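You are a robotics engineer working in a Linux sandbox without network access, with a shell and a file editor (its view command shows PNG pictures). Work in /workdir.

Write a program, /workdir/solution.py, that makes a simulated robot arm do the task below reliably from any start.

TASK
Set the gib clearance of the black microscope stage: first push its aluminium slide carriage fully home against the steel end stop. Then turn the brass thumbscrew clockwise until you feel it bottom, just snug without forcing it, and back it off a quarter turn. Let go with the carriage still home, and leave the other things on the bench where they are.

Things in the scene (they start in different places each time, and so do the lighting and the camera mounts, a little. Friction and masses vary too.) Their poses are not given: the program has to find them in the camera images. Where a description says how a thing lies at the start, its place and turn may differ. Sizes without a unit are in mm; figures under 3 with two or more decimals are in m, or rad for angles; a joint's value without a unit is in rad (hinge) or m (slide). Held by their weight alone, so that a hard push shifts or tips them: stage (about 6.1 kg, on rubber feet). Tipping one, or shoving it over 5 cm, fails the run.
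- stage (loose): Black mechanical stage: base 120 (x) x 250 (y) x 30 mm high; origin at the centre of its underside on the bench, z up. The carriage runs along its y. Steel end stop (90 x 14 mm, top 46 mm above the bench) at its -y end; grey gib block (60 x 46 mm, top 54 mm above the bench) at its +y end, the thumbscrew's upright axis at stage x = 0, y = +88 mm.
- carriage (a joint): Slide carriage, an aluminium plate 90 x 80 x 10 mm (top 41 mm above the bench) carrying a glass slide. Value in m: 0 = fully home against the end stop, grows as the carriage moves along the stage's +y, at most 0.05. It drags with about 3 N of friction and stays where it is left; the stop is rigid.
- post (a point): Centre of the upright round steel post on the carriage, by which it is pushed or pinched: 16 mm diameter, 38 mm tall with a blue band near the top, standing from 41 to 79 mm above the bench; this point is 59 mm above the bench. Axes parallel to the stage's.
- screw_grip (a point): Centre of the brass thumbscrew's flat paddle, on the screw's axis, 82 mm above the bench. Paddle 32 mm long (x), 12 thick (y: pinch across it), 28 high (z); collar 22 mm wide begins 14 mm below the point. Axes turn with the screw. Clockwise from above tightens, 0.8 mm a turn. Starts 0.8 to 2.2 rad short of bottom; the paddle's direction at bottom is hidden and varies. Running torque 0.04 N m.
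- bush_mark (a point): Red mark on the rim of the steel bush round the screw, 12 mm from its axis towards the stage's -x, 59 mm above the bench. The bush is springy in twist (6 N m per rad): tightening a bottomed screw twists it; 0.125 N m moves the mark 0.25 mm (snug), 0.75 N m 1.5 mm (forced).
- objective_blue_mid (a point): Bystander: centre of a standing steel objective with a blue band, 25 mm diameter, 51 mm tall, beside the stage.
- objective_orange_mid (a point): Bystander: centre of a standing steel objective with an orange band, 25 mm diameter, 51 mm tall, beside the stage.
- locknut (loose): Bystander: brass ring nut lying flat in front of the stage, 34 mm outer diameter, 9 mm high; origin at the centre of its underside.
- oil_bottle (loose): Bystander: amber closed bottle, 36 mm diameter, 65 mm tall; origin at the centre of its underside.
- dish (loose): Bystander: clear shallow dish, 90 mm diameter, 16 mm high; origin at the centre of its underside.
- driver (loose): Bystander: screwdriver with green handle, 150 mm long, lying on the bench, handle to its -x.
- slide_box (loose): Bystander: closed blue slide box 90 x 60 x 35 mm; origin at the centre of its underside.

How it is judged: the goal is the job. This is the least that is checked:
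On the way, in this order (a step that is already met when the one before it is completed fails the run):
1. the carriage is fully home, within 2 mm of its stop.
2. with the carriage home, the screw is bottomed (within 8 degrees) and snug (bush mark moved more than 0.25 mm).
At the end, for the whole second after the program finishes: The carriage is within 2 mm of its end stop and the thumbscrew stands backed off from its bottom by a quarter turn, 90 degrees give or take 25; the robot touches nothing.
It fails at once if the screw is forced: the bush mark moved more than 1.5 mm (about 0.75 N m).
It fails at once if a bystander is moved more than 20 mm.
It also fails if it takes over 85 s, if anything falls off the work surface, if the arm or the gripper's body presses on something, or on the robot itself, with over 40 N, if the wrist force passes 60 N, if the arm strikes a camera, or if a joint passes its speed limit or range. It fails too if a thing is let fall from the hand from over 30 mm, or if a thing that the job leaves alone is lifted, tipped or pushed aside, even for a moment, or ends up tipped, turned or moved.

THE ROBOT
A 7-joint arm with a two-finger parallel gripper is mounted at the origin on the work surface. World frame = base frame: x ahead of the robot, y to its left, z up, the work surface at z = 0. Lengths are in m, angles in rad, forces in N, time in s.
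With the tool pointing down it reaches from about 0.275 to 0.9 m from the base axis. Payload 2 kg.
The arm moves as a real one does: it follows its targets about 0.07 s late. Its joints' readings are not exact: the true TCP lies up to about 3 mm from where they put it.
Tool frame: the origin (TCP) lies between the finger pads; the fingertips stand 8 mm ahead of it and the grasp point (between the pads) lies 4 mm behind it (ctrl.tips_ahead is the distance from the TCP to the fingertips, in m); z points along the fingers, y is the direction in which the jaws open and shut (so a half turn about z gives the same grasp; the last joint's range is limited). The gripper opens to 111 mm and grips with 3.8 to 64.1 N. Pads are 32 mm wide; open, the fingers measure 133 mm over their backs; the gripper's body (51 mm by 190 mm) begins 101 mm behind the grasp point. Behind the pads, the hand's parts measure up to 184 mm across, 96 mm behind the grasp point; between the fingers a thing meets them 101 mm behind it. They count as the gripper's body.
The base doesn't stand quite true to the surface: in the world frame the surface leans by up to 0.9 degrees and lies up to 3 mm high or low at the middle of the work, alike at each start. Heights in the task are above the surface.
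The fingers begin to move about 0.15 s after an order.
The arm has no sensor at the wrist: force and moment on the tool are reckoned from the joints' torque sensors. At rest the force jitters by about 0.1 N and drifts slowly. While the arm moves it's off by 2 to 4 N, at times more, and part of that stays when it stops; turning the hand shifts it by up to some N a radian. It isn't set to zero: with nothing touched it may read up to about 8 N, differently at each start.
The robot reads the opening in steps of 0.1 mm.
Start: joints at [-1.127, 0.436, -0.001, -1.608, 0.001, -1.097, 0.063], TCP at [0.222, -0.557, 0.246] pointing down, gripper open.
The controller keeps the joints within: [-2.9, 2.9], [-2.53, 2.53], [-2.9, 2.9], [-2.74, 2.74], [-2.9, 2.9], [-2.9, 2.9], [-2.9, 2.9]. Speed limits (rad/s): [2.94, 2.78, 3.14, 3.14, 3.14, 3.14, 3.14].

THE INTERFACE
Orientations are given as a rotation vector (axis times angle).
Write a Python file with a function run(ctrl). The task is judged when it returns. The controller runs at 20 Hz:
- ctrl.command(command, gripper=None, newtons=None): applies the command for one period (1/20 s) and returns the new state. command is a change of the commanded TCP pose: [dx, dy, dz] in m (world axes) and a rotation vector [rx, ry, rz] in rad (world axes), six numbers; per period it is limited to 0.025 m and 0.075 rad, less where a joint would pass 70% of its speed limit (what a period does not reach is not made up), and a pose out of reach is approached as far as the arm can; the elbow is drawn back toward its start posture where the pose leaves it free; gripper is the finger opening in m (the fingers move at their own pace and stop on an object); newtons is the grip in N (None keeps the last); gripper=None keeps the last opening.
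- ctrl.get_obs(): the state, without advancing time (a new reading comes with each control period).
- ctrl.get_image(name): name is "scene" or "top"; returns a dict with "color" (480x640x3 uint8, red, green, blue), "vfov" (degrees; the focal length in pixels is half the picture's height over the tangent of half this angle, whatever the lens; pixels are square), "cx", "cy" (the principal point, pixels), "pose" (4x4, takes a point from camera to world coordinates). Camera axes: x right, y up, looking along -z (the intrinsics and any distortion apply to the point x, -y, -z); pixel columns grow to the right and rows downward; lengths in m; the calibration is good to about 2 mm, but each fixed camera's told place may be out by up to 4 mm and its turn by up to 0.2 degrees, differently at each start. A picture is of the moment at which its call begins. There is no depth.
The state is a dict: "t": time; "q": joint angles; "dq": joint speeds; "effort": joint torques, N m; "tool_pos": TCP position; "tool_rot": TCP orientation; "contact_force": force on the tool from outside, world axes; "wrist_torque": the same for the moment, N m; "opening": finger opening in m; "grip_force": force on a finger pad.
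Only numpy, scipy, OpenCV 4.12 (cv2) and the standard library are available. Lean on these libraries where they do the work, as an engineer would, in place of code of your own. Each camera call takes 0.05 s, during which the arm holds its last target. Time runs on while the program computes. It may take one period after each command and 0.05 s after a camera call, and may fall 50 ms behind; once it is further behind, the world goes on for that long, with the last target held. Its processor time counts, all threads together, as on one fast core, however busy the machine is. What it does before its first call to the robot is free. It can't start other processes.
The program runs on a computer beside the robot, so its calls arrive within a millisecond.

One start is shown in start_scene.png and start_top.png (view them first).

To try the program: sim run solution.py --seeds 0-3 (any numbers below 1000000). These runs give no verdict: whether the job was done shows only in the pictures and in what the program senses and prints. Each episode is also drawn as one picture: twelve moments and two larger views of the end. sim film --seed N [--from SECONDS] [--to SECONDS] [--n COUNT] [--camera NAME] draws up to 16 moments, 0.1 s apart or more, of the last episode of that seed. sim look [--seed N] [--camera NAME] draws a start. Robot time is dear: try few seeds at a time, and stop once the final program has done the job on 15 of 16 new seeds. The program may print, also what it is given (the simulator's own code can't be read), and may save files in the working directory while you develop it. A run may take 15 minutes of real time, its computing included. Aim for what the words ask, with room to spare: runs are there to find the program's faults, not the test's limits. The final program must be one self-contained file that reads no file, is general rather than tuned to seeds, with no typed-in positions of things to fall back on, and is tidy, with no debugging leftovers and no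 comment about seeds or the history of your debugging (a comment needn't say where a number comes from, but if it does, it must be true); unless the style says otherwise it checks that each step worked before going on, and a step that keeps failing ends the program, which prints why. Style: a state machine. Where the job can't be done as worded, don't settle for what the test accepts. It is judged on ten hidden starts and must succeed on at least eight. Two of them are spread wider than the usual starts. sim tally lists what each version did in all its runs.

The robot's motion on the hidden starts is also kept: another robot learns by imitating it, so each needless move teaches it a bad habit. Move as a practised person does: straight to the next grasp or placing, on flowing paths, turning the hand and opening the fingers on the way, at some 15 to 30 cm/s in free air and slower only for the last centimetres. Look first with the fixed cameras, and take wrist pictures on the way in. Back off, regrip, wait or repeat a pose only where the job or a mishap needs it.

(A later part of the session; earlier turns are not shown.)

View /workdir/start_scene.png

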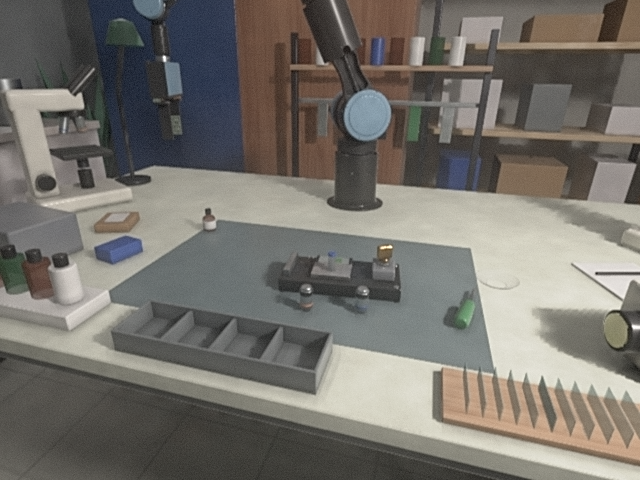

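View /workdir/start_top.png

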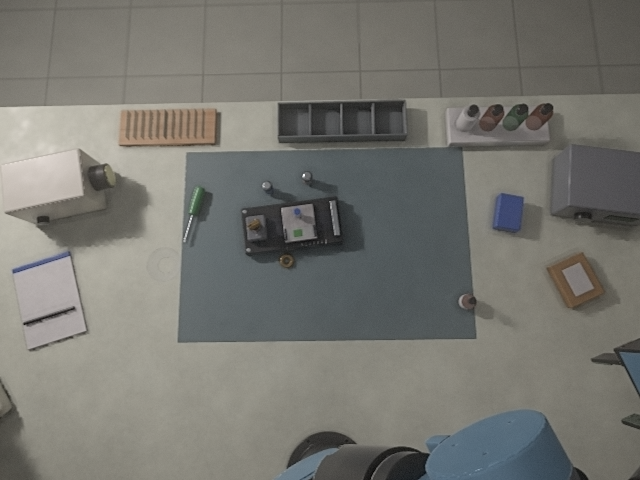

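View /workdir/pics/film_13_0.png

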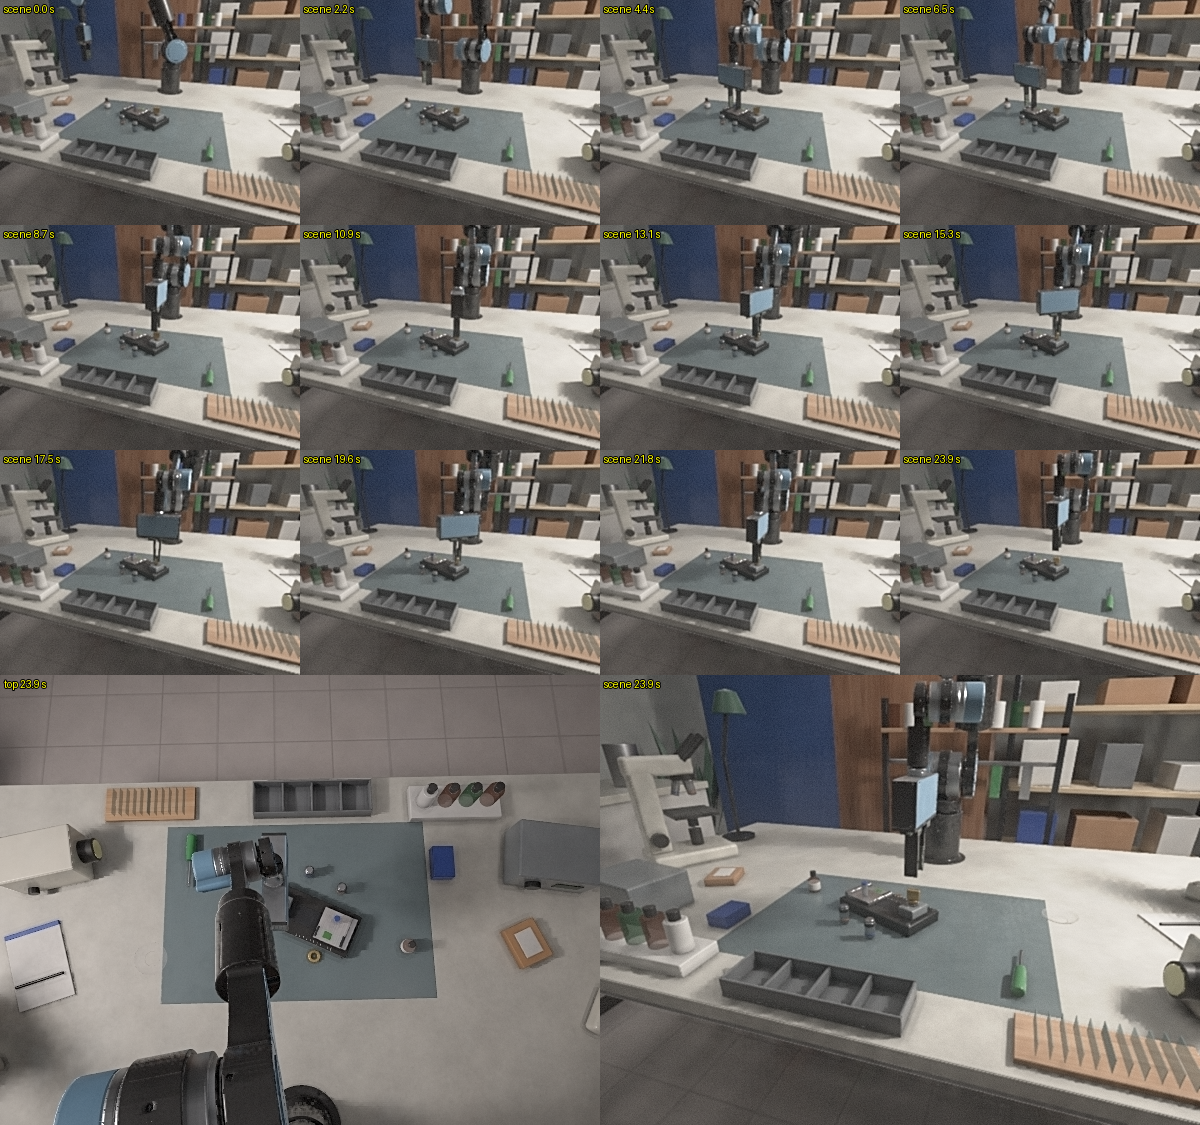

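```bash
cd /workdir; cat > solution.py <<'E'
"""Set the gib clearance of a microscope stage.

The fixed cameras give the stage's pose, the carriage's travel and the paddle's direction.
The open hand straddles the post and pushes the carriage home with one pad, then pinches the
thumbscrew's paddle, turns it until it feels the bottom, and backs it off a quarter turn.
The pinch is light on purpose: the paddle pries the jaws apart well before the screw is forced.
"""
from collections import Counter
from dataclasses import dataclass

import cv2
import numpy as np
from scipy.interpolate import make_interp_spline, BSpline
from scipy.optimize import least_squares
from scipy.spatial.transform import Rotation

# The stage, in its own frame (m).
STOP_Y = -0.108                  # centre of the end stop
HOME_Y = STOP_Y + 0.007 + 0.040  # centre of the carriage, and its post, at home
MAX_TRAVEL = 0.05
POST_X = 0.020
POST_RADIUS = 0.008
POST_TOP = 0.079
SCREW_Y = 0.088
PADDLE_Z = 0.082
PADDLE_THICKNESS = 0.012
TOP_SHADES = (0.55, 1.5, 1.8, 1.2, 1.0, 1.0)  # rough brightness of its parts against the mat

# The arm.
PERIOD = 0.05
REACH = (0.275, 0.9)
WRIST_LIMIT = 2.85               # rad, just inside the last joint's range
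CRUISE_SPEED = 0.28              # m/s
LANDING_SPEED = 0.07             # m/s, over the last LANDING_LENGTH of a reach
LANDING_LENGTH = 0.025
ACCELERATION = 0.7               # m/s^2
TURN_RATE = 1.4                  # rad/s
BUMP_FORCE = 12.0                # N, upward on the hand during a reach
UP = np.array([0.0, 0.0, 1.0])

# The job.
OPENING = 0.046                  # clears the post, and the paddle in any direction
PUSH_HEIGHT = 0.067              # of the TCP above the bench
PINCH_HEIGHT = 0.086
CLEAR_HEIGHT = 0.145
FIRM_GRIP = 40.0                 # N, keeps the jaws as they are during the push
LIGHT_GRIP = 10.0                # N, gives way at about 0.35 N m on the paddle
HOME_FORCE = 9.0                 # N, three times the carriage's drag
SNUG_TORQUE = 0.28               # N m above the running torque
LEAST_TORQUE = 0.17              # N m, less does not count as snug
MOST_TORQUE = 0.45               # N m, stop here whatever the jaws do
MAX_TIGHTENING = 2.8             # rad
PINCH_WRIST = -0.73              # rad, middle of the wrist angles with room for both turns
MAX_TRIES = 3
LAST_RETRY_TIME = 55.0           # s


class StepFailed(Exception):
    """A step did not have the effect it should."""


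# ---------------------------------------------------------------- geometry

def rot2(angle):
    c, s = np.cos(angle), np.sin(angle)
    return np.array([[c, -s], [s, c]])


def wrap(angle, period=2 * np.pi):
    return (angle + period / 2) % period - period / 2


def smoothstep(u):
    u = np.clip(u, 0, 1)
    return u * u * (3 - 2 * u)


def rectangle(cx, cy, sx, sy):
    return np.array([[-1, -1], [1, -1], [1, 1], [-1, 1]]) * [sx / 2, sy / 2] + [cx, cy]


def circle(cx, cy, radius):
    a = np.linspace(0, 2 * np.pi, 12, endpoint=False)
    return np.c_[np.cos(a), np.sin(a)] * radius + [cx, cy]


def prism(outline, bottom, top):
    """Corners of an upright prism: the bottom face, then the top face."""
    return np.array([[*p, z] for z in (bottom, top) for p in outline])


@dataclass
class Stage:
    """The stage as last measured."""
    screw: np.ndarray   # foot of the screw's axis on the bench, in the world
    yaw: float
    travel: float
    paddle_yaw: float

    @property
    def axis(self):
        """The direction in which the carriage leaves its stop."""
        return np.r_[rot2(self.yaw)[:, 1], 0.0]

    def post(self, travel):
        """Foot of the post's axis on the bench, in the world."""
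        return self.screw + np.r_[rot2(self.yaw) @ [POST_X, HOME_Y + travel - SCREW_Y], 0.0]


# ---------------------------------------------------------------- vision

class View:
    """The mean of two pictures from one fixed camera, with its calibration."""

    def __init__(self, ctrl, name):
        shots = [ctrl.get_image(name) for _ in range(2)]
        self.rgb = np.mean([s["color"] for s in shots], axis=0, dtype=np.float32)
        shot = shots[0]
        self.focal = self.rgb.shape[0] / 2 / np.tan(np.radians(shot["vfov"]) / 2)
        self.centre = np.array([shot["cx"], shot["cy"]])
        pose = np.asarray(shot["pose"])
        self.axes, self.origin = pose[:3, :3], pose[:3, 3]

    def project(self, points):
        p = (np.asarray(points) - self.origin) @ self.axes
        return self.centre + self.focal * p[..., :2] * [1, -1] / -p[..., 2:]

    def on_plane(self, pixels, height):
        """World x, y of pixels that show points at a known height."""
        rays = np.c_[(pixels - self.centre) * [1, -1], np.full(len(pixels), -self.focal)]
        rays = rays @ self.axes.T
        return self.origin[:2] + rays[:, :2] * (height - self.origin[2]) / rays[:, 2:]

    def pixel_size(self, point):
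        return np.linalg.norm(point - self.origin) / self.focal

    def window(self, points, margin):
        """The part of the picture round some points, and the pixel of its corner."""
        px = self.project(points)
        size = np.array(self.rgb.shape[1::-1])
        lo = np.clip(px.min(0) - margin, 0, size - 8).astype(int)
        hi = np.clip(px.max(0) + margin, 8, size).astype(int)
        return self.rgb[lo[1]:hi[1], lo[0]:hi[0]], lo


def paint(polygons, shades, background, shape, zoom=4):
    """Draw the convex hulls of pixel polygons in order, blurred as by the camera."""
    canvas = np.full((shape[0] * zoom, shape[1] * zoom), background, np.float32)
    for px, shade in zip(polygons, shades):
        fixed = np.round(((px + 0.5) * zoom - 0.5) * 16).astype(np.int32)
        cv2.fillConvexPoly(canvas, cv2.convexHull(fixed), float(shade), shift=4)
    small = cv2.resize(canvas, shape[1::-1], interpolation=cv2.INTER_AREA)
    return cv2.GaussianBlur(small, (0, 0), 0.7)


def likeness(a, b):
    """Correlation of two pictures of one size; 0 if either is blank."""
    if a.std() < 1e-4 or b.std() < 1e-4:
        return 0.0
    return np.corrcoef(a.ravel(), b.ravel())[0, 1]


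def centroid(image):
    m = cv2.moments(image)
    return np.array([m["m10"], m["m01"]]) / max(m["m00"], 1e-6)


def fit(residual, start, steps, scale):
    """Robust least squares, with difference steps wide enough for a drawn model."""
    def jacobian(p):
        return np.stack([(residual(p + d) - residual(p - d)) / (2 * d.sum())
                         for d in np.diag(steps)], axis=1)
    return least_squares(residual, start, jacobian, x_scale=steps, loss="soft_l1",
                         f_scale=scale, ftol=1e-3, max_nfev=12).x


def blueness(rgb):
    return rgb[..., 2] - (rgb[..., 0] + rgb[..., 1]) / 2


def brassness(rgb):
    """0 for the surroundings, rising to 1 for the brass in a small window."""
    warmth = -blueness(rgb) / (rgb.sum(2) + 150)
    low, high = np.percentile(warmth, [50, 96])
    return np.clip(((warmth - low) / (high - low + 1e-6) - 0.2) / 0.55, 0, 1).astype(np.float32)


def stage_faces(x, y, yaw, travel):
    """Outline and top face of each part of the stage, in the world, in drawing order."""
    slide = HOME_Y + travel
    base = prism(rectangle(0, 0, 0.120, 0.250), 0.0, 0.030)
    stop = prism(rectangle(0, STOP_Y, 0.090, 0.014), 0.030, 0.046)
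    carriage = prism(rectangle(0, slide, 0.090, 0.080), 0.031, 0.041)
    gib_block = prism(rectangle(0, SCREW_Y, 0.060, 0.046), 0.030, 0.054)
    specimen = prism(rectangle(-0.025, slide + 0.006, 0.018, 0.020), 0.042, 0.043)
    post = prism(circle(POST_X, slide, POST_RADIUS), 0.041, POST_TOP)
    faces = []
    for solid in (base, stop, carriage, gib_block, specimen, post):
        solid[:, :2] = solid[:, :2] @ rot2(yaw).T + [x, y]
        faces += [solid, solid[len(solid) // 2:]]
    return faces


def spots(top, channel, height, count):
    """World x, y of a colour channel's strongest small spots within reach, at a known height."""
    response = cv2.GaussianBlur(channel, (0, 0), 2.0) - cv2.GaussianBlur(channel, (0, 0), 6.0)
    rows, cols = np.nonzero(response == cv2.dilate(response, np.ones((9, 9))))
    order = np.argsort(-response[rows, cols])
    points = top.on_plane(np.c_[cols, rows][order], height)
    distance = np.linalg.norm(points, axis=1)
    return points[(distance > REACH[0]) & (distance < REACH[1])][:count]


def search_stage(top):
    """Rough x, y, yaw and travel, from the blue and the brass spot that best explain the picture."""
    screws = spots(top, top.rgb[..., 0] - top.rgb[..., 2], PADDLE_Z, 40)
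    best_score, best_pose = 0.4, None
    for post in spots(top, blueness(top.rgb), POST_TOP, 15):
        for screw in screws:
            line = screw - post
            along = np.sqrt(max(line @ line - POST_X ** 2, 0.0))
            travel = SCREW_Y - HOME_Y - along
            if not -0.01 < travel < MAX_TRAVEL + 0.01:
                continue
            yaw = np.arctan2(line[1], line[0]) - np.arctan2(along, -POST_X)
            pose = np.array([*(screw - rot2(yaw) @ [0, SCREW_Y]), yaw, travel])
            tops = stage_faces(*pose)[1::2]
            rgb, corner = top.window(tops[0], 4)
            drawn = paint([top.project(f) - corner for f in tops], TOP_SHADES, 1.0, rgb.shape[:2])
            score = likeness(drawn, np.minimum(rgb[..., 0], 2 * np.median(rgb[..., 0])))
            if score > best_score:
                best_score, best_pose = score, pose
    if best_pose is None:
        raise StepFailed("the stage is not to be seen in the top picture")
    return best_pose


def fit_stage(top, pose):
    """Refine x, y, yaw and travel by matching a drawing of the stage to the picture."""
    faces = stage_faces(*pose)
    rgb, corner = top.window(faces[0], 8)
    seen = cv2.GaussianBlur(rgb[..., 0], (0, 0), 0.5)

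    def draw(p, shades, background):
        return paint([top.project(f) - corner for f in stage_faces(*p)], shades, background, seen.shape)

    for _ in range(2):
        cover = np.stack([draw(pose, row, 0.0).ravel() for row in np.eye(len(faces))], axis=1)
        cover = np.c_[cover, 1 - cover.sum(1)]
        *shades, background = np.linalg.solve(cover.T @ cover + 0.5 * np.eye(cover.shape[1]),
                                              cover.T @ seen.ravel())
        pose = fit(lambda p: (draw(p, shades, background) - seen).ravel(),
                   pose, np.array([0.001, 0.001, 0.01, 0.001]), 10.0)
    if not -0.005 < pose[3] < MAX_TRAVEL + 0.005:
        raise StepFailed("the carriage is not where the stage allows it to be")
    return pose


def fit_paddle(views, centre):
    """The paddle's direction, its pixel in each view, and how well its brass outline matches."""
    windows = [v.window([centre], 0.032 / v.pixel_size(centre)) for v in views]
    masks = [brassness(rgb) for rgb, _ in windows]
    collar = prism(circle(*centre[:2], 0.010), 0.064, 0.068)

    def drawings(p):
        """p is the direction, then a pixel shift for each view."""
        paddle = prism(rectangle(0, 0, 0.030, 0.011) @ rot2(p[0]).T + centre[:2], 0.068, 0.096)
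        return [paint([v.project(s) - corner + shift for s in (collar, paddle)], [1, 1], 0.0, m.shape)
                for v, (_, corner), m, shift in zip(views, windows, masks, p[1:].reshape(-1, 2))]

    def residual(p):
        return np.concatenate([(d - m).ravel() for d, m in zip(drawings(p), masks)])

    unshifted = drawings(np.zeros(1 + 2 * len(views)))
    shifts = np.ravel([centroid(m * (m > 0.5)) - centroid(d) for d, m in zip(unshifted, masks)])
    starts = [np.r_[a, shifts] for a in np.radians(np.arange(0, 180, 10))]
    p = min(starts, key=lambda s: np.sum(residual(s) ** 2))
    p = fit(residual, p, np.array([0.08] + [0.4] * len(shifts)), 0.3)
    pixels = [v.project(centre) + s for v, s in zip(views, p[1:].reshape(-1, 2))]
    return p[0], pixels, min(likeness(d, m) for d, m in zip(drawings(p), masks))


def triangulate(views, pixels, guess):
    """The paddle's centre, weighing its pixel in each view against its known height."""
    def residual(p):
        misses = [(v.project(p) - px) * v.pixel_size(p) for v, px in zip(views, pixels)]
        return 1000 * np.r_[np.ravel(misses), 1.3 * (p[2] - PADDLE_Z)]
    return least_squares(residual, guess).x


def measure_stage(top, scene):
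    x, y, yaw, travel = fit_stage(top, search_stage(top))
    centre = np.r_[[x, y] + rot2(yaw) @ [0, SCREW_Y], PADDLE_Z]
    paddle_yaw, pixels, match = fit_paddle([top, scene], centre)
    if match > 0.85:
        centre = triangulate([top, scene], [top.project(centre), pixels[1]], centre)
    else:
        paddle_yaw, _, match = fit_paddle([top], centre)
        if match < 0.7:
            raise StepFailed("the thumbscrew's paddle is not to be seen on the gib block")
    return Stage(centre - PADDLE_Z * UP, wrap(yaw), max(travel, 0.0), paddle_yaw)


def post_offset(scene, stage, travel):
    """How far along the stage the post's blue cap is seen from where a travel would put it."""
    cap = stage.post(travel) + (POST_TOP - 0.003) * UP
    rgb, corner = scene.window([cap], 0.018 / scene.pixel_size(cap))
    blue = blueness(rgb)
    weight = np.maximum(blue - (blue.max() + np.median(blue)) / 2, 0)
    pixel = scene.project(cap)
    per_metre = (scene.project(cap + 0.01 * stage.axis) - pixel) / 0.01
    return (centroid(weight) + corner - pixel) @ per_metre / (per_metre @ per_metre)


# ---------------------------------------------------------------- motion

class Arm:
    """The arm with its hand pointing down; keeps track of the commanded place and yaw."""

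    def __init__(self, ctrl):
        self.ctrl = ctrl
        self.obs = ctrl.get_obs()
        self.target = self.position
        self.target_yaw = self._read_yaw()

    def _read_yaw(self):
        x_axis = Rotation.from_rotvec(self.obs["tool_rot"]).as_matrix()[:, 0]
        return np.arctan2(x_axis[1], x_axis[0])

    @property
    def position(self):
        return np.array(self.obs["tool_pos"])

    @property
    def yaw(self):
        return self.target_yaw + wrap(self._read_yaw() - self.target_yaw)

    @property
    def wrist_target(self):
        """The angle the last joint is heading for; it grows as the hand turns clockwise."""
        return self.obs["q"][6] - (self.target_yaw - self.yaw)

    def yaw_for(self, direction, place, wrist):
        """Of the yaws half a turn apart along a direction, the one nearest a wrist angle at a place."""
        swing = wrap(np.arctan2(place[1], place[0]) - np.arctan2(self.target[1], self.target[0]))
        ideal = self.target_yaw + swing - (wrist - self.wrist_target)
        return ideal + wrap(direction - ideal, np.pi)

    def step(self, target, yaw, **jaws):
        self.obs = self.ctrl.command([*(target - self.target), 0, 0, yaw - self.target_yaw], **jaws)
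        self.target, self.target_yaw = np.array(target), yaw

    def yield_step(self, turn=0.0, **jaws):
        """Turn a little, letting the commanded place follow wherever the paddle draws the hand."""
        give = 0.3 * (self.position - self.target) * [1, 1, 0]
        self.step(self.target + give, self.target_yaw + turn, **jaws)

    def glide(self, points, yaw, turning=(0.0, 1.0), landing=False, **jaws):
        """Follow a smooth curve, shaped by some points, to the last of them.

        The hand turns over the share of the way given by `turning`. A landing ends slowly,
        stops if the hand bumps into something, and must arrive.
        """
        controls = np.array([self.target, *points])
        degree = min(3, len(points))
        knots = np.r_[[0] * degree, np.linspace(0, 1, len(controls) - degree + 1), [1] * degree]
        path = BSpline(knots, controls, degree)(np.linspace(0, 1, 300))
        ds = np.maximum(np.linalg.norm(np.diff(path, axis=0), axis=1), 1e-9)
        s = np.r_[0, np.cumsum(ds)]
        share = (s / s[-1] - turning[0]) / (turning[1] - turning[0])
        yaws = self.target_yaw + (yaw - self.target_yaw) * smoothstep(share)

        tangent = np.gradient(path, s, axis=0)
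        curvature = np.linalg.norm(np.gradient(tangent, s, axis=0), axis=1)
        speed = np.minimum(TURN_RATE / (np.abs(np.gradient(yaws, s)) + 1e-9),
                           np.sqrt(ACCELERATION / (curvature + 1e-9))).clip(max=CRUISE_SPEED)
        if landing:
            near = s[-1] - s < LANDING_LENGTH
            speed[near] = np.minimum(speed[near], LANDING_SPEED)
        speed[[0, -1]] = 0
        speed = np.sqrt(np.min(speed ** 2 + 2 * ACCELERATION * np.abs(s[:, None] - s), axis=1))
        times = np.r_[0, np.cumsum(2 * ds / (speed[1:] + speed[:-1]))]

        ticks = np.linspace(0, times[-1], int(np.ceil(times[-1] / PERIOD)) + 1)[1:]
        lifts = [self.obs["contact_force"][2]]
        for pose in make_interp_spline(times, np.c_[path, yaws], k=1)(ticks):
            descending = pose[2] < self.target[2]
            self.step(pose[:3], pose[3], **jaws)
            lifts.append(self.obs["contact_force"][2])
            if landing and descending and lifts[-1] - np.median(lifts[-15:]) > BUMP_FORCE:
                raise StepFailed("the hand bumped into something on its way down")
        if landing:
            self._arrive()

    def _arrive(self):
        for _ in range(10):
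            if np.linalg.norm(self.position - self.target) < 0.003 and abs(self.yaw - self.target_yaw) < 0.05:
                return
            self.step(self.target, self.target_yaw)
        self.target, self.target_yaw = self.position, self.yaw
        raise StepFailed("the hand did not get to where it was sent")

    def turn_rate_to(self, yaw, last_rate):
        """The next rate of a turn on the spot that starts and ends gently."""
        left = yaw - self.target_yaw
        rate = min(TURN_RATE, abs(last_rate) + 0.3, np.sqrt(6 * abs(left)), abs(left) / PERIOD)
        return np.sign(left) * rate

    def open_jaws(self):
        for _ in range(20):
            self.step(self.target, self.target_yaw, gripper=OPENING)
            if self.obs["opening"] > 0.75 * OPENING:
                return
        raise StepFailed("the jaws did not open")


# ---------------------------------------------------------------- the job

class Job:
    """A state machine: each state is a method that does a step, checks it and returns the next state."""

    def __init__(self, ctrl):
        self.ctrl = ctrl
        self.arm = Arm(ctrl)
        self.lookout = (self.arm.target, self.arm.target_yaw)
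        self.stage = None
        self.cap_offset = 0.0    # what post_offset reads with the post where it is thought to be
        self.tightened = 0.0     # rad, in all
        self.bottom_yaw = None   # the hand's yaw with the paddle at bottom, once that is felt

    def run(self):
        failures = Counter()
        state = self.look
        while state is not None:
            try:
                state = state()
            except StepFailed as why:
                name = state.__name__
                failures[name] += 1
                self.say(f"{name} failed: {why}")
                if state == self.withdraw:
                    self.say("giving up: the hand cannot get clear")
                    return
                if failures[name] >= MAX_TRIES or self.arm.obs["t"] > LAST_RETRY_TIME:
                    self.say(f"giving up: no tries or no time left for {name}")
                    self.arm.step(self.arm.position, self.arm.yaw, gripper=OPENING)
                    return
                state = self.look if state == self.look else self.withdraw

    def say(self, text):
        print(f"{self.ctrl.get_obs()['t']:5.1f} s  {text}")

    def look(self):
        top, scene = View(self.ctrl, "top"), View(self.ctrl, "scene")
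        stage = self.stage = measure_stage(top, scene)
        self.cap_offset = post_offset(scene, stage, stage.travel)
        self.bottom_yaw = None
        self.say(f"screw at ({stage.screw[0]:.3f}, {stage.screw[1]:.3f}), "
                 f"stage turned {np.degrees(stage.yaw):.0f} deg, "
                 f"carriage {1000 * stage.travel:.0f} mm from home")
        return self.reach_post

    def reach_post(self):
        """Come down with the open jaws astride the post, in line with its travel."""
        arm, stage = self.arm, self.stage
        foot = stage.post(stage.travel)
        arm.glide([foot + 0.20 * UP, foot + CLEAR_HEIGHT * UP, foot + PUSH_HEIGHT * UP],
                  arm.yaw_for(stage.yaw, foot, 0.0), turning=(0.0, 0.85), landing=True,
                  gripper=OPENING, newtons=FIRM_GRIP)
        return self.push_home

    def push_home(self):
        """Push the post with one pad until the carriage stands still under far more than its drag."""
        arm, stage = self.arm, self.stage
        home = stage.post(0.0) - (OPENING / 2 - POST_RADIUS) * stage.axis
        speed, pressed = 0.0, 0
        while pressed < 3:
            left = (arm.target - home) @ stage.axis
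            if left < -0.016:
                raise StepFailed("no end stop was felt")
            force = 2 * arm.obs["grip_force"]   # the reading is the mean of the two pads
            lag = (arm.position - arm.target) @ stage.axis
            blocked = force > HOME_FORCE or lag > 0.009
            speed = 0.0 if blocked else min(speed + 0.025, np.interp(left, [0.005, 0.015], [0.02, 0.07]))
            before = arm.position
            arm.step(arm.target - speed * PERIOD * stage.axis, arm.target_yaw)
            still = abs((arm.position - before) @ stage.axis) < 0.0003
            pressed = pressed + 1 if blocked and still else 0
        miss = (arm.position - home) @ stage.axis
        if abs(miss) > 0.011:
            raise StepFailed(f"the push stopped {1000 * miss:.0f} mm from where home was seen")
        self.say(f"carriage home under {force:.0f} N, {1000 * miss:+.1f} mm from where the cameras put it")
        return self.reach_paddle

    def reach_paddle(self):
        """Ease off the post and arc over to straddle the paddle."""
        arm, stage = self.arm, self.stage
        eased = arm.target + 0.012 * stage.axis
        over_post = np.r_[eased[:2], stage.screw[2] + CLEAR_HEIGHT]
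        arm.glide([eased, eased + 0.02 * UP, over_post, stage.screw + CLEAR_HEIGHT * UP,
                   stage.screw + 0.12 * UP, stage.screw + PINCH_HEIGHT * UP],
                  arm.yaw_for(stage.paddle_yaw, stage.screw, PINCH_WRIST),
                  turning=(0.12, 0.92), landing=True)
        return self.pinch

    def pinch(self):
        """Close lightly on the paddle, letting it centre the hand."""
        arm = self.arm
        for _ in range(40):
            if arm.obs["grip_force"] > 0.5:
                arm.yield_step(gripper=0.0, newtons=LIGHT_GRIP)
            else:
                arm.step(arm.target, arm.target_yaw, gripper=0.0, newtons=LIGHT_GRIP)
            flat = abs(arm.obs["opening"] - PADDLE_THICKNESS) < 0.0005
            if flat and arm.obs["grip_force"] > 0.9 * LIGHT_GRIP:
                return self.tighten if self.bottom_yaw is None else self.back_off
        raise StepFailed(f"the jaws closed to {1000 * arm.obs['opening']:.1f} mm, not flat on the paddle")

    def tighten(self):
        """Turn clockwise until the torque climbs and the paddle begins to pry the jaws apart."""
        arm = self.arm
        yaws, torques = [arm.yaw], [arm.obs["wrist_torque"][2]]
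        narrowest, rate = arm.obs["opening"], 0.0
        while True:
            if self.tightened > MAX_TIGHTENING:
                self.tightened = 0.0
                raise StepFailed("the screw turns without bottoming")
            if arm.wrist_target > WRIST_LIMIT:
                return self.regrip
            rate = min(rate + 0.25, np.interp(self.tightened, [0.4, 0.65], [1.0, 0.5]))
            arm.yield_step(-rate * PERIOD)
            self.tightened += rate * PERIOD
            yaws.append(arm.yaw)
            torques.append(arm.obs["wrist_torque"][2])

            # The reading drifts as the hand turns, so compare with a stretch just behind.
            behind = np.array(yaws) - yaws[-1]
            stretch = (behind > 0.14) & (behind < 0.30)
            running = np.median(np.array(torques)[stretch]) if stretch.any() else torques[0]
            rise = torques[-1] - running
            narrowest = min(narrowest, arm.obs["opening"])
            pried = arm.obs["opening"] - narrowest
            if rise > MOST_TORQUE or (rise > SNUG_TORQUE and pried > 0.00015) or pried > 0.0008:
                break

        peak = rise
        for _ in range(2):
            arm.yield_step()
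            peak = max(peak, arm.obs["wrist_torque"][2] - running)
        if peak < LEAST_TORQUE:
            raise StepFailed(f"the jaws were pried apart at only {peak:.2f} N m")
        self.bottom_yaw = yaws[np.flatnonzero(np.array(torques) <= running + 0.25 * peak)[-1]]
        self.say(f"screw snug at {peak:.2f} N m after {np.degrees(self.tightened):.0f} deg")
        return self.back_off

    def back_off(self):
        """Turn back to a quarter turn from where the torque began to climb."""
        arm = self.arm
        goal, rate = self.bottom_yaw + np.pi / 2, 0.0
        while abs(goal - arm.target_yaw) > 1e-6:
            if arm.wrist_target < -WRIST_LIMIT and goal - arm.target_yaw > 0.1:
                return self.regrip
            rate = arm.turn_rate_to(goal, rate)
            arm.yield_step(rate * PERIOD)
        arm.yield_step()
        backed = np.degrees(arm.yaw - self.bottom_yaw)
        if abs(backed - 90) > 10 or abs(arm.obs["opening"] - PADDLE_THICKNESS) > 0.002:
            raise StepFailed("the paddle did not follow the hand back")
        self.say(f"backed off {backed:.0f} deg")
        return self.let_go

    def regrip(self):
        """The wrist has run out of range: take the paddle again from half a turn round."""
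        arm = self.arm
        arm.open_jaws()
        half_turn = np.sign(arm.wrist_target) * np.pi
        goal, rate = arm.target_yaw + half_turn, 0.0
        while abs(goal - arm.target_yaw) > 1e-6:
            rate = arm.turn_rate_to(goal, rate)
            arm.step(arm.target, arm.target_yaw + rate * PERIOD)
        if self.bottom_yaw is not None:
            self.bottom_yaw += half_turn
        return self.pinch

    def let_go(self):
        arm = self.arm
        arm.open_jaws()
        arm.glide([np.r_[arm.target[:2], self.stage.screw[2] + CLEAR_HEIGHT]], arm.target_yaw)
        return self.inspect

    def inspect(self):
        """See that the carriage has stayed home."""
        gap = post_offset(View(self.ctrl, "scene"), self.stage, 0.0) - self.cap_offset
        if 0.006 < gap:
            raise StepFailed(f"the carriage is seen {1000 * gap:.0f} mm from home")
        self.say(f"done; the carriage is seen {1000 * gap:+.1f} mm from home")
        return None

    def withdraw(self):
        """After a mishap: let go, rise, and clear the cameras' view for a fresh look."""
        arm = self.arm
        arm.step(arm.position, arm.yaw)
        arm.open_jaws()
        place, yaw = self.lookout
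        above = np.r_[arm.target[:2], place[2]]
        arm.glide([(arm.target + above) / 2, above, above, place], yaw, turning=(0.15, 1.0))
        return self.look


def run(ctrl):
    Job(ctrl).run()
E
cat > dev_tail.py <<'E'

import pickle
_run=run
def run(ctrl):
    LOG=[]; ims=[]
    class C:
        def get_obs(s): return ctrl.get_obs()
        def get_image(s,n):
            i=ctrl.get_image(n); ims.append((n,i)); return i
        def command(s,*a,**k): return ctrl.command(*a,**k)
    job=Job(C()); st=job.arm.step; tag=['']
    import sys
    def step(*a,**k):
        st(*a,**k); f=sys._getframe(1)
        while f.f_back.f_code.co_name!='run': f=f.f_back
        LOG.append(dict(job.arm.obs,cp=job.arm.target,cy=job.arm.target_yaw,yaw=job.arm.yaw,tag=f.f_code.co_name))
    job.arm.step=step
    job.run()
    s0=job.stage; n=len(LOG); by=job.bottom_yaw
    job.withdraw()
    s1=measure_stage(View(job.ctrl,'top'),View(job.ctrl,'scene'))
    b=[l for l in LOG if l['tag']=='back_off']
    ax=np.mean([l['tool_pos'] for l in b],0)-s0.screw
    print('axis err along/across',np.round([ax@s0.axis*1e3,ax[:2]@rot2(s0.yaw)[:,0]*1e3],1),'after: travel %.1f'%(s1.travel*1e3),'stage moved',np.round((s1.screw-s0.screw)*1e3,1),'paddle from bottom %.0f'%(np.degrees(s1.paddle_yaw-by)%180),'q7',np.round([min(l['q'][6] for l in LOG),max(l['q'][6] for l in LOG)],2))
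    name='%04d_%04d'%(s0.screw[0]*1e3,s0.screw[1]*1e3+1000); print(name)
    pickle.dump(LOG[:n],open(f'logs/{name}.pkl','wb')); pickle.dump(dict(ims=ims,by=by,ax=ax),open(f'logs/im_{name}.pk','wb'))
E
cat solution.py dev_tail.py > dev.py; sim run dev.py --seeds 1-4
```

```text
seed 1: ran (19.57 s, 0.17 s of it while the program computed)
  peaks (forces smoothed over 0.04 s; joint_speed as a share of its limit): {'wrist_N': 14.69, 'joint_speed': 0.42}
  printed:
      0.3 s  screw at (0.600, 0.214), stage turned 23 deg, carriage 34 mm from home
      5.6 s  carriage home under 12 N, -4.2 mm from where the cameras put it
     11.2 s  screw snug at 0.35 N m after 109 deg
     12.8 s  backed off 90 deg
     13.8 s  done; the carriage is seen -1.4 mm from home
    axis err along/across [1.5 2.3] after: travel 0.0 stage moved [-0.9  0.2 -0.1] paddle from bottom 95 q7 [-0.15  2.28]
    0599_1213
seed 2: ran (18.71 s, 0.06 s of it while the program computed)
  peaks (forces smoothed over 0.04 s; joint_speed as a share of its limit): {'wrist_N': 18.89, 'joint_speed': 0.38}
  printed:
      0.3 s  screw at (0.654, 0.020), stage turned -21 deg, carriage 37 mm from home
      5.0 s  carriage home under 13 N, -3.4 mm from where the cameras put it
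     11.0 s  screw snug at 0.30 N m after 120 deg
     12.5 s  backed off 90 deg
     13.5 s  done; the carriage is seen -1.3 mm from home
    axis err along/across [-2.6 -2.8] after: travel 0.0 stage moved [-0.1  0.  -0.1] paddle from bottom 104 q7 [0.01 2.54]
    0654_1019
seed 3: ran (16.99 s, 0.14 s of it while the program computed)
  peaks (forces smoothed over 0.04 s; joint_speed as a share of its limit): {'wrist_N': 17.88, 'joint_speed': 0.5}
  printed:
      0.2 s  screw at (0.443, 0.102), stage turned 4 deg, carriage 36 mm from home
      4.5 s  carriage home under 10 N, +0.2 mm from where the cameras put it
      9.2 s  screw snug at 0.30 N m after 83 deg
     10.7 s  backed off 90 deg
     11.7 s  done; the carriage is seen -0.4 mm from home
    axis err along/across [4.6 1.3] after: travel 0.0 stage moved [-0.  -0.  -0.4] paddle from bottom 96 q7 [-0.13  1.95]
    0443_1101
seed 4: ran (17.07 s, 0.28 s of it while the program computed)
  peaks (forces smoothed over 0.04 s; joint_speed as a share of its limit): {'wrist_N': 16.83, 'joint_speed': 0.39}
  printed:
      0.4 s  screw at (0.545, 0.129), stage turned -21 deg, carriage 46 mm from home
      4.9 s  carriage home under 13 N, +2.8 mm from where the cameras put it
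      9.0 s  screw snug at 0.35 N m after 61 deg
     10.6 s  backed off 90 deg
     11.6 s  done; the carriage is seen -0.2 mm from home
    axis err along/across [-0.6 -0. ] after: travel 0.0 stage moved [ 0.6 -0.3 -0.1] paddle from bottom 65 q7 [-1.22  0.62]
    0545_1128
seed 1 drawn, picture: /workdir/pics/film_17_1.png
seed 2 drawn, picture: /workdir/pics/film_17_2.png
seed 3 drawn, picture: /workdir/pics/film_17_3.png
seed 4 drawn, picture: /workdir/pics/film_17_4.png
4 run
```

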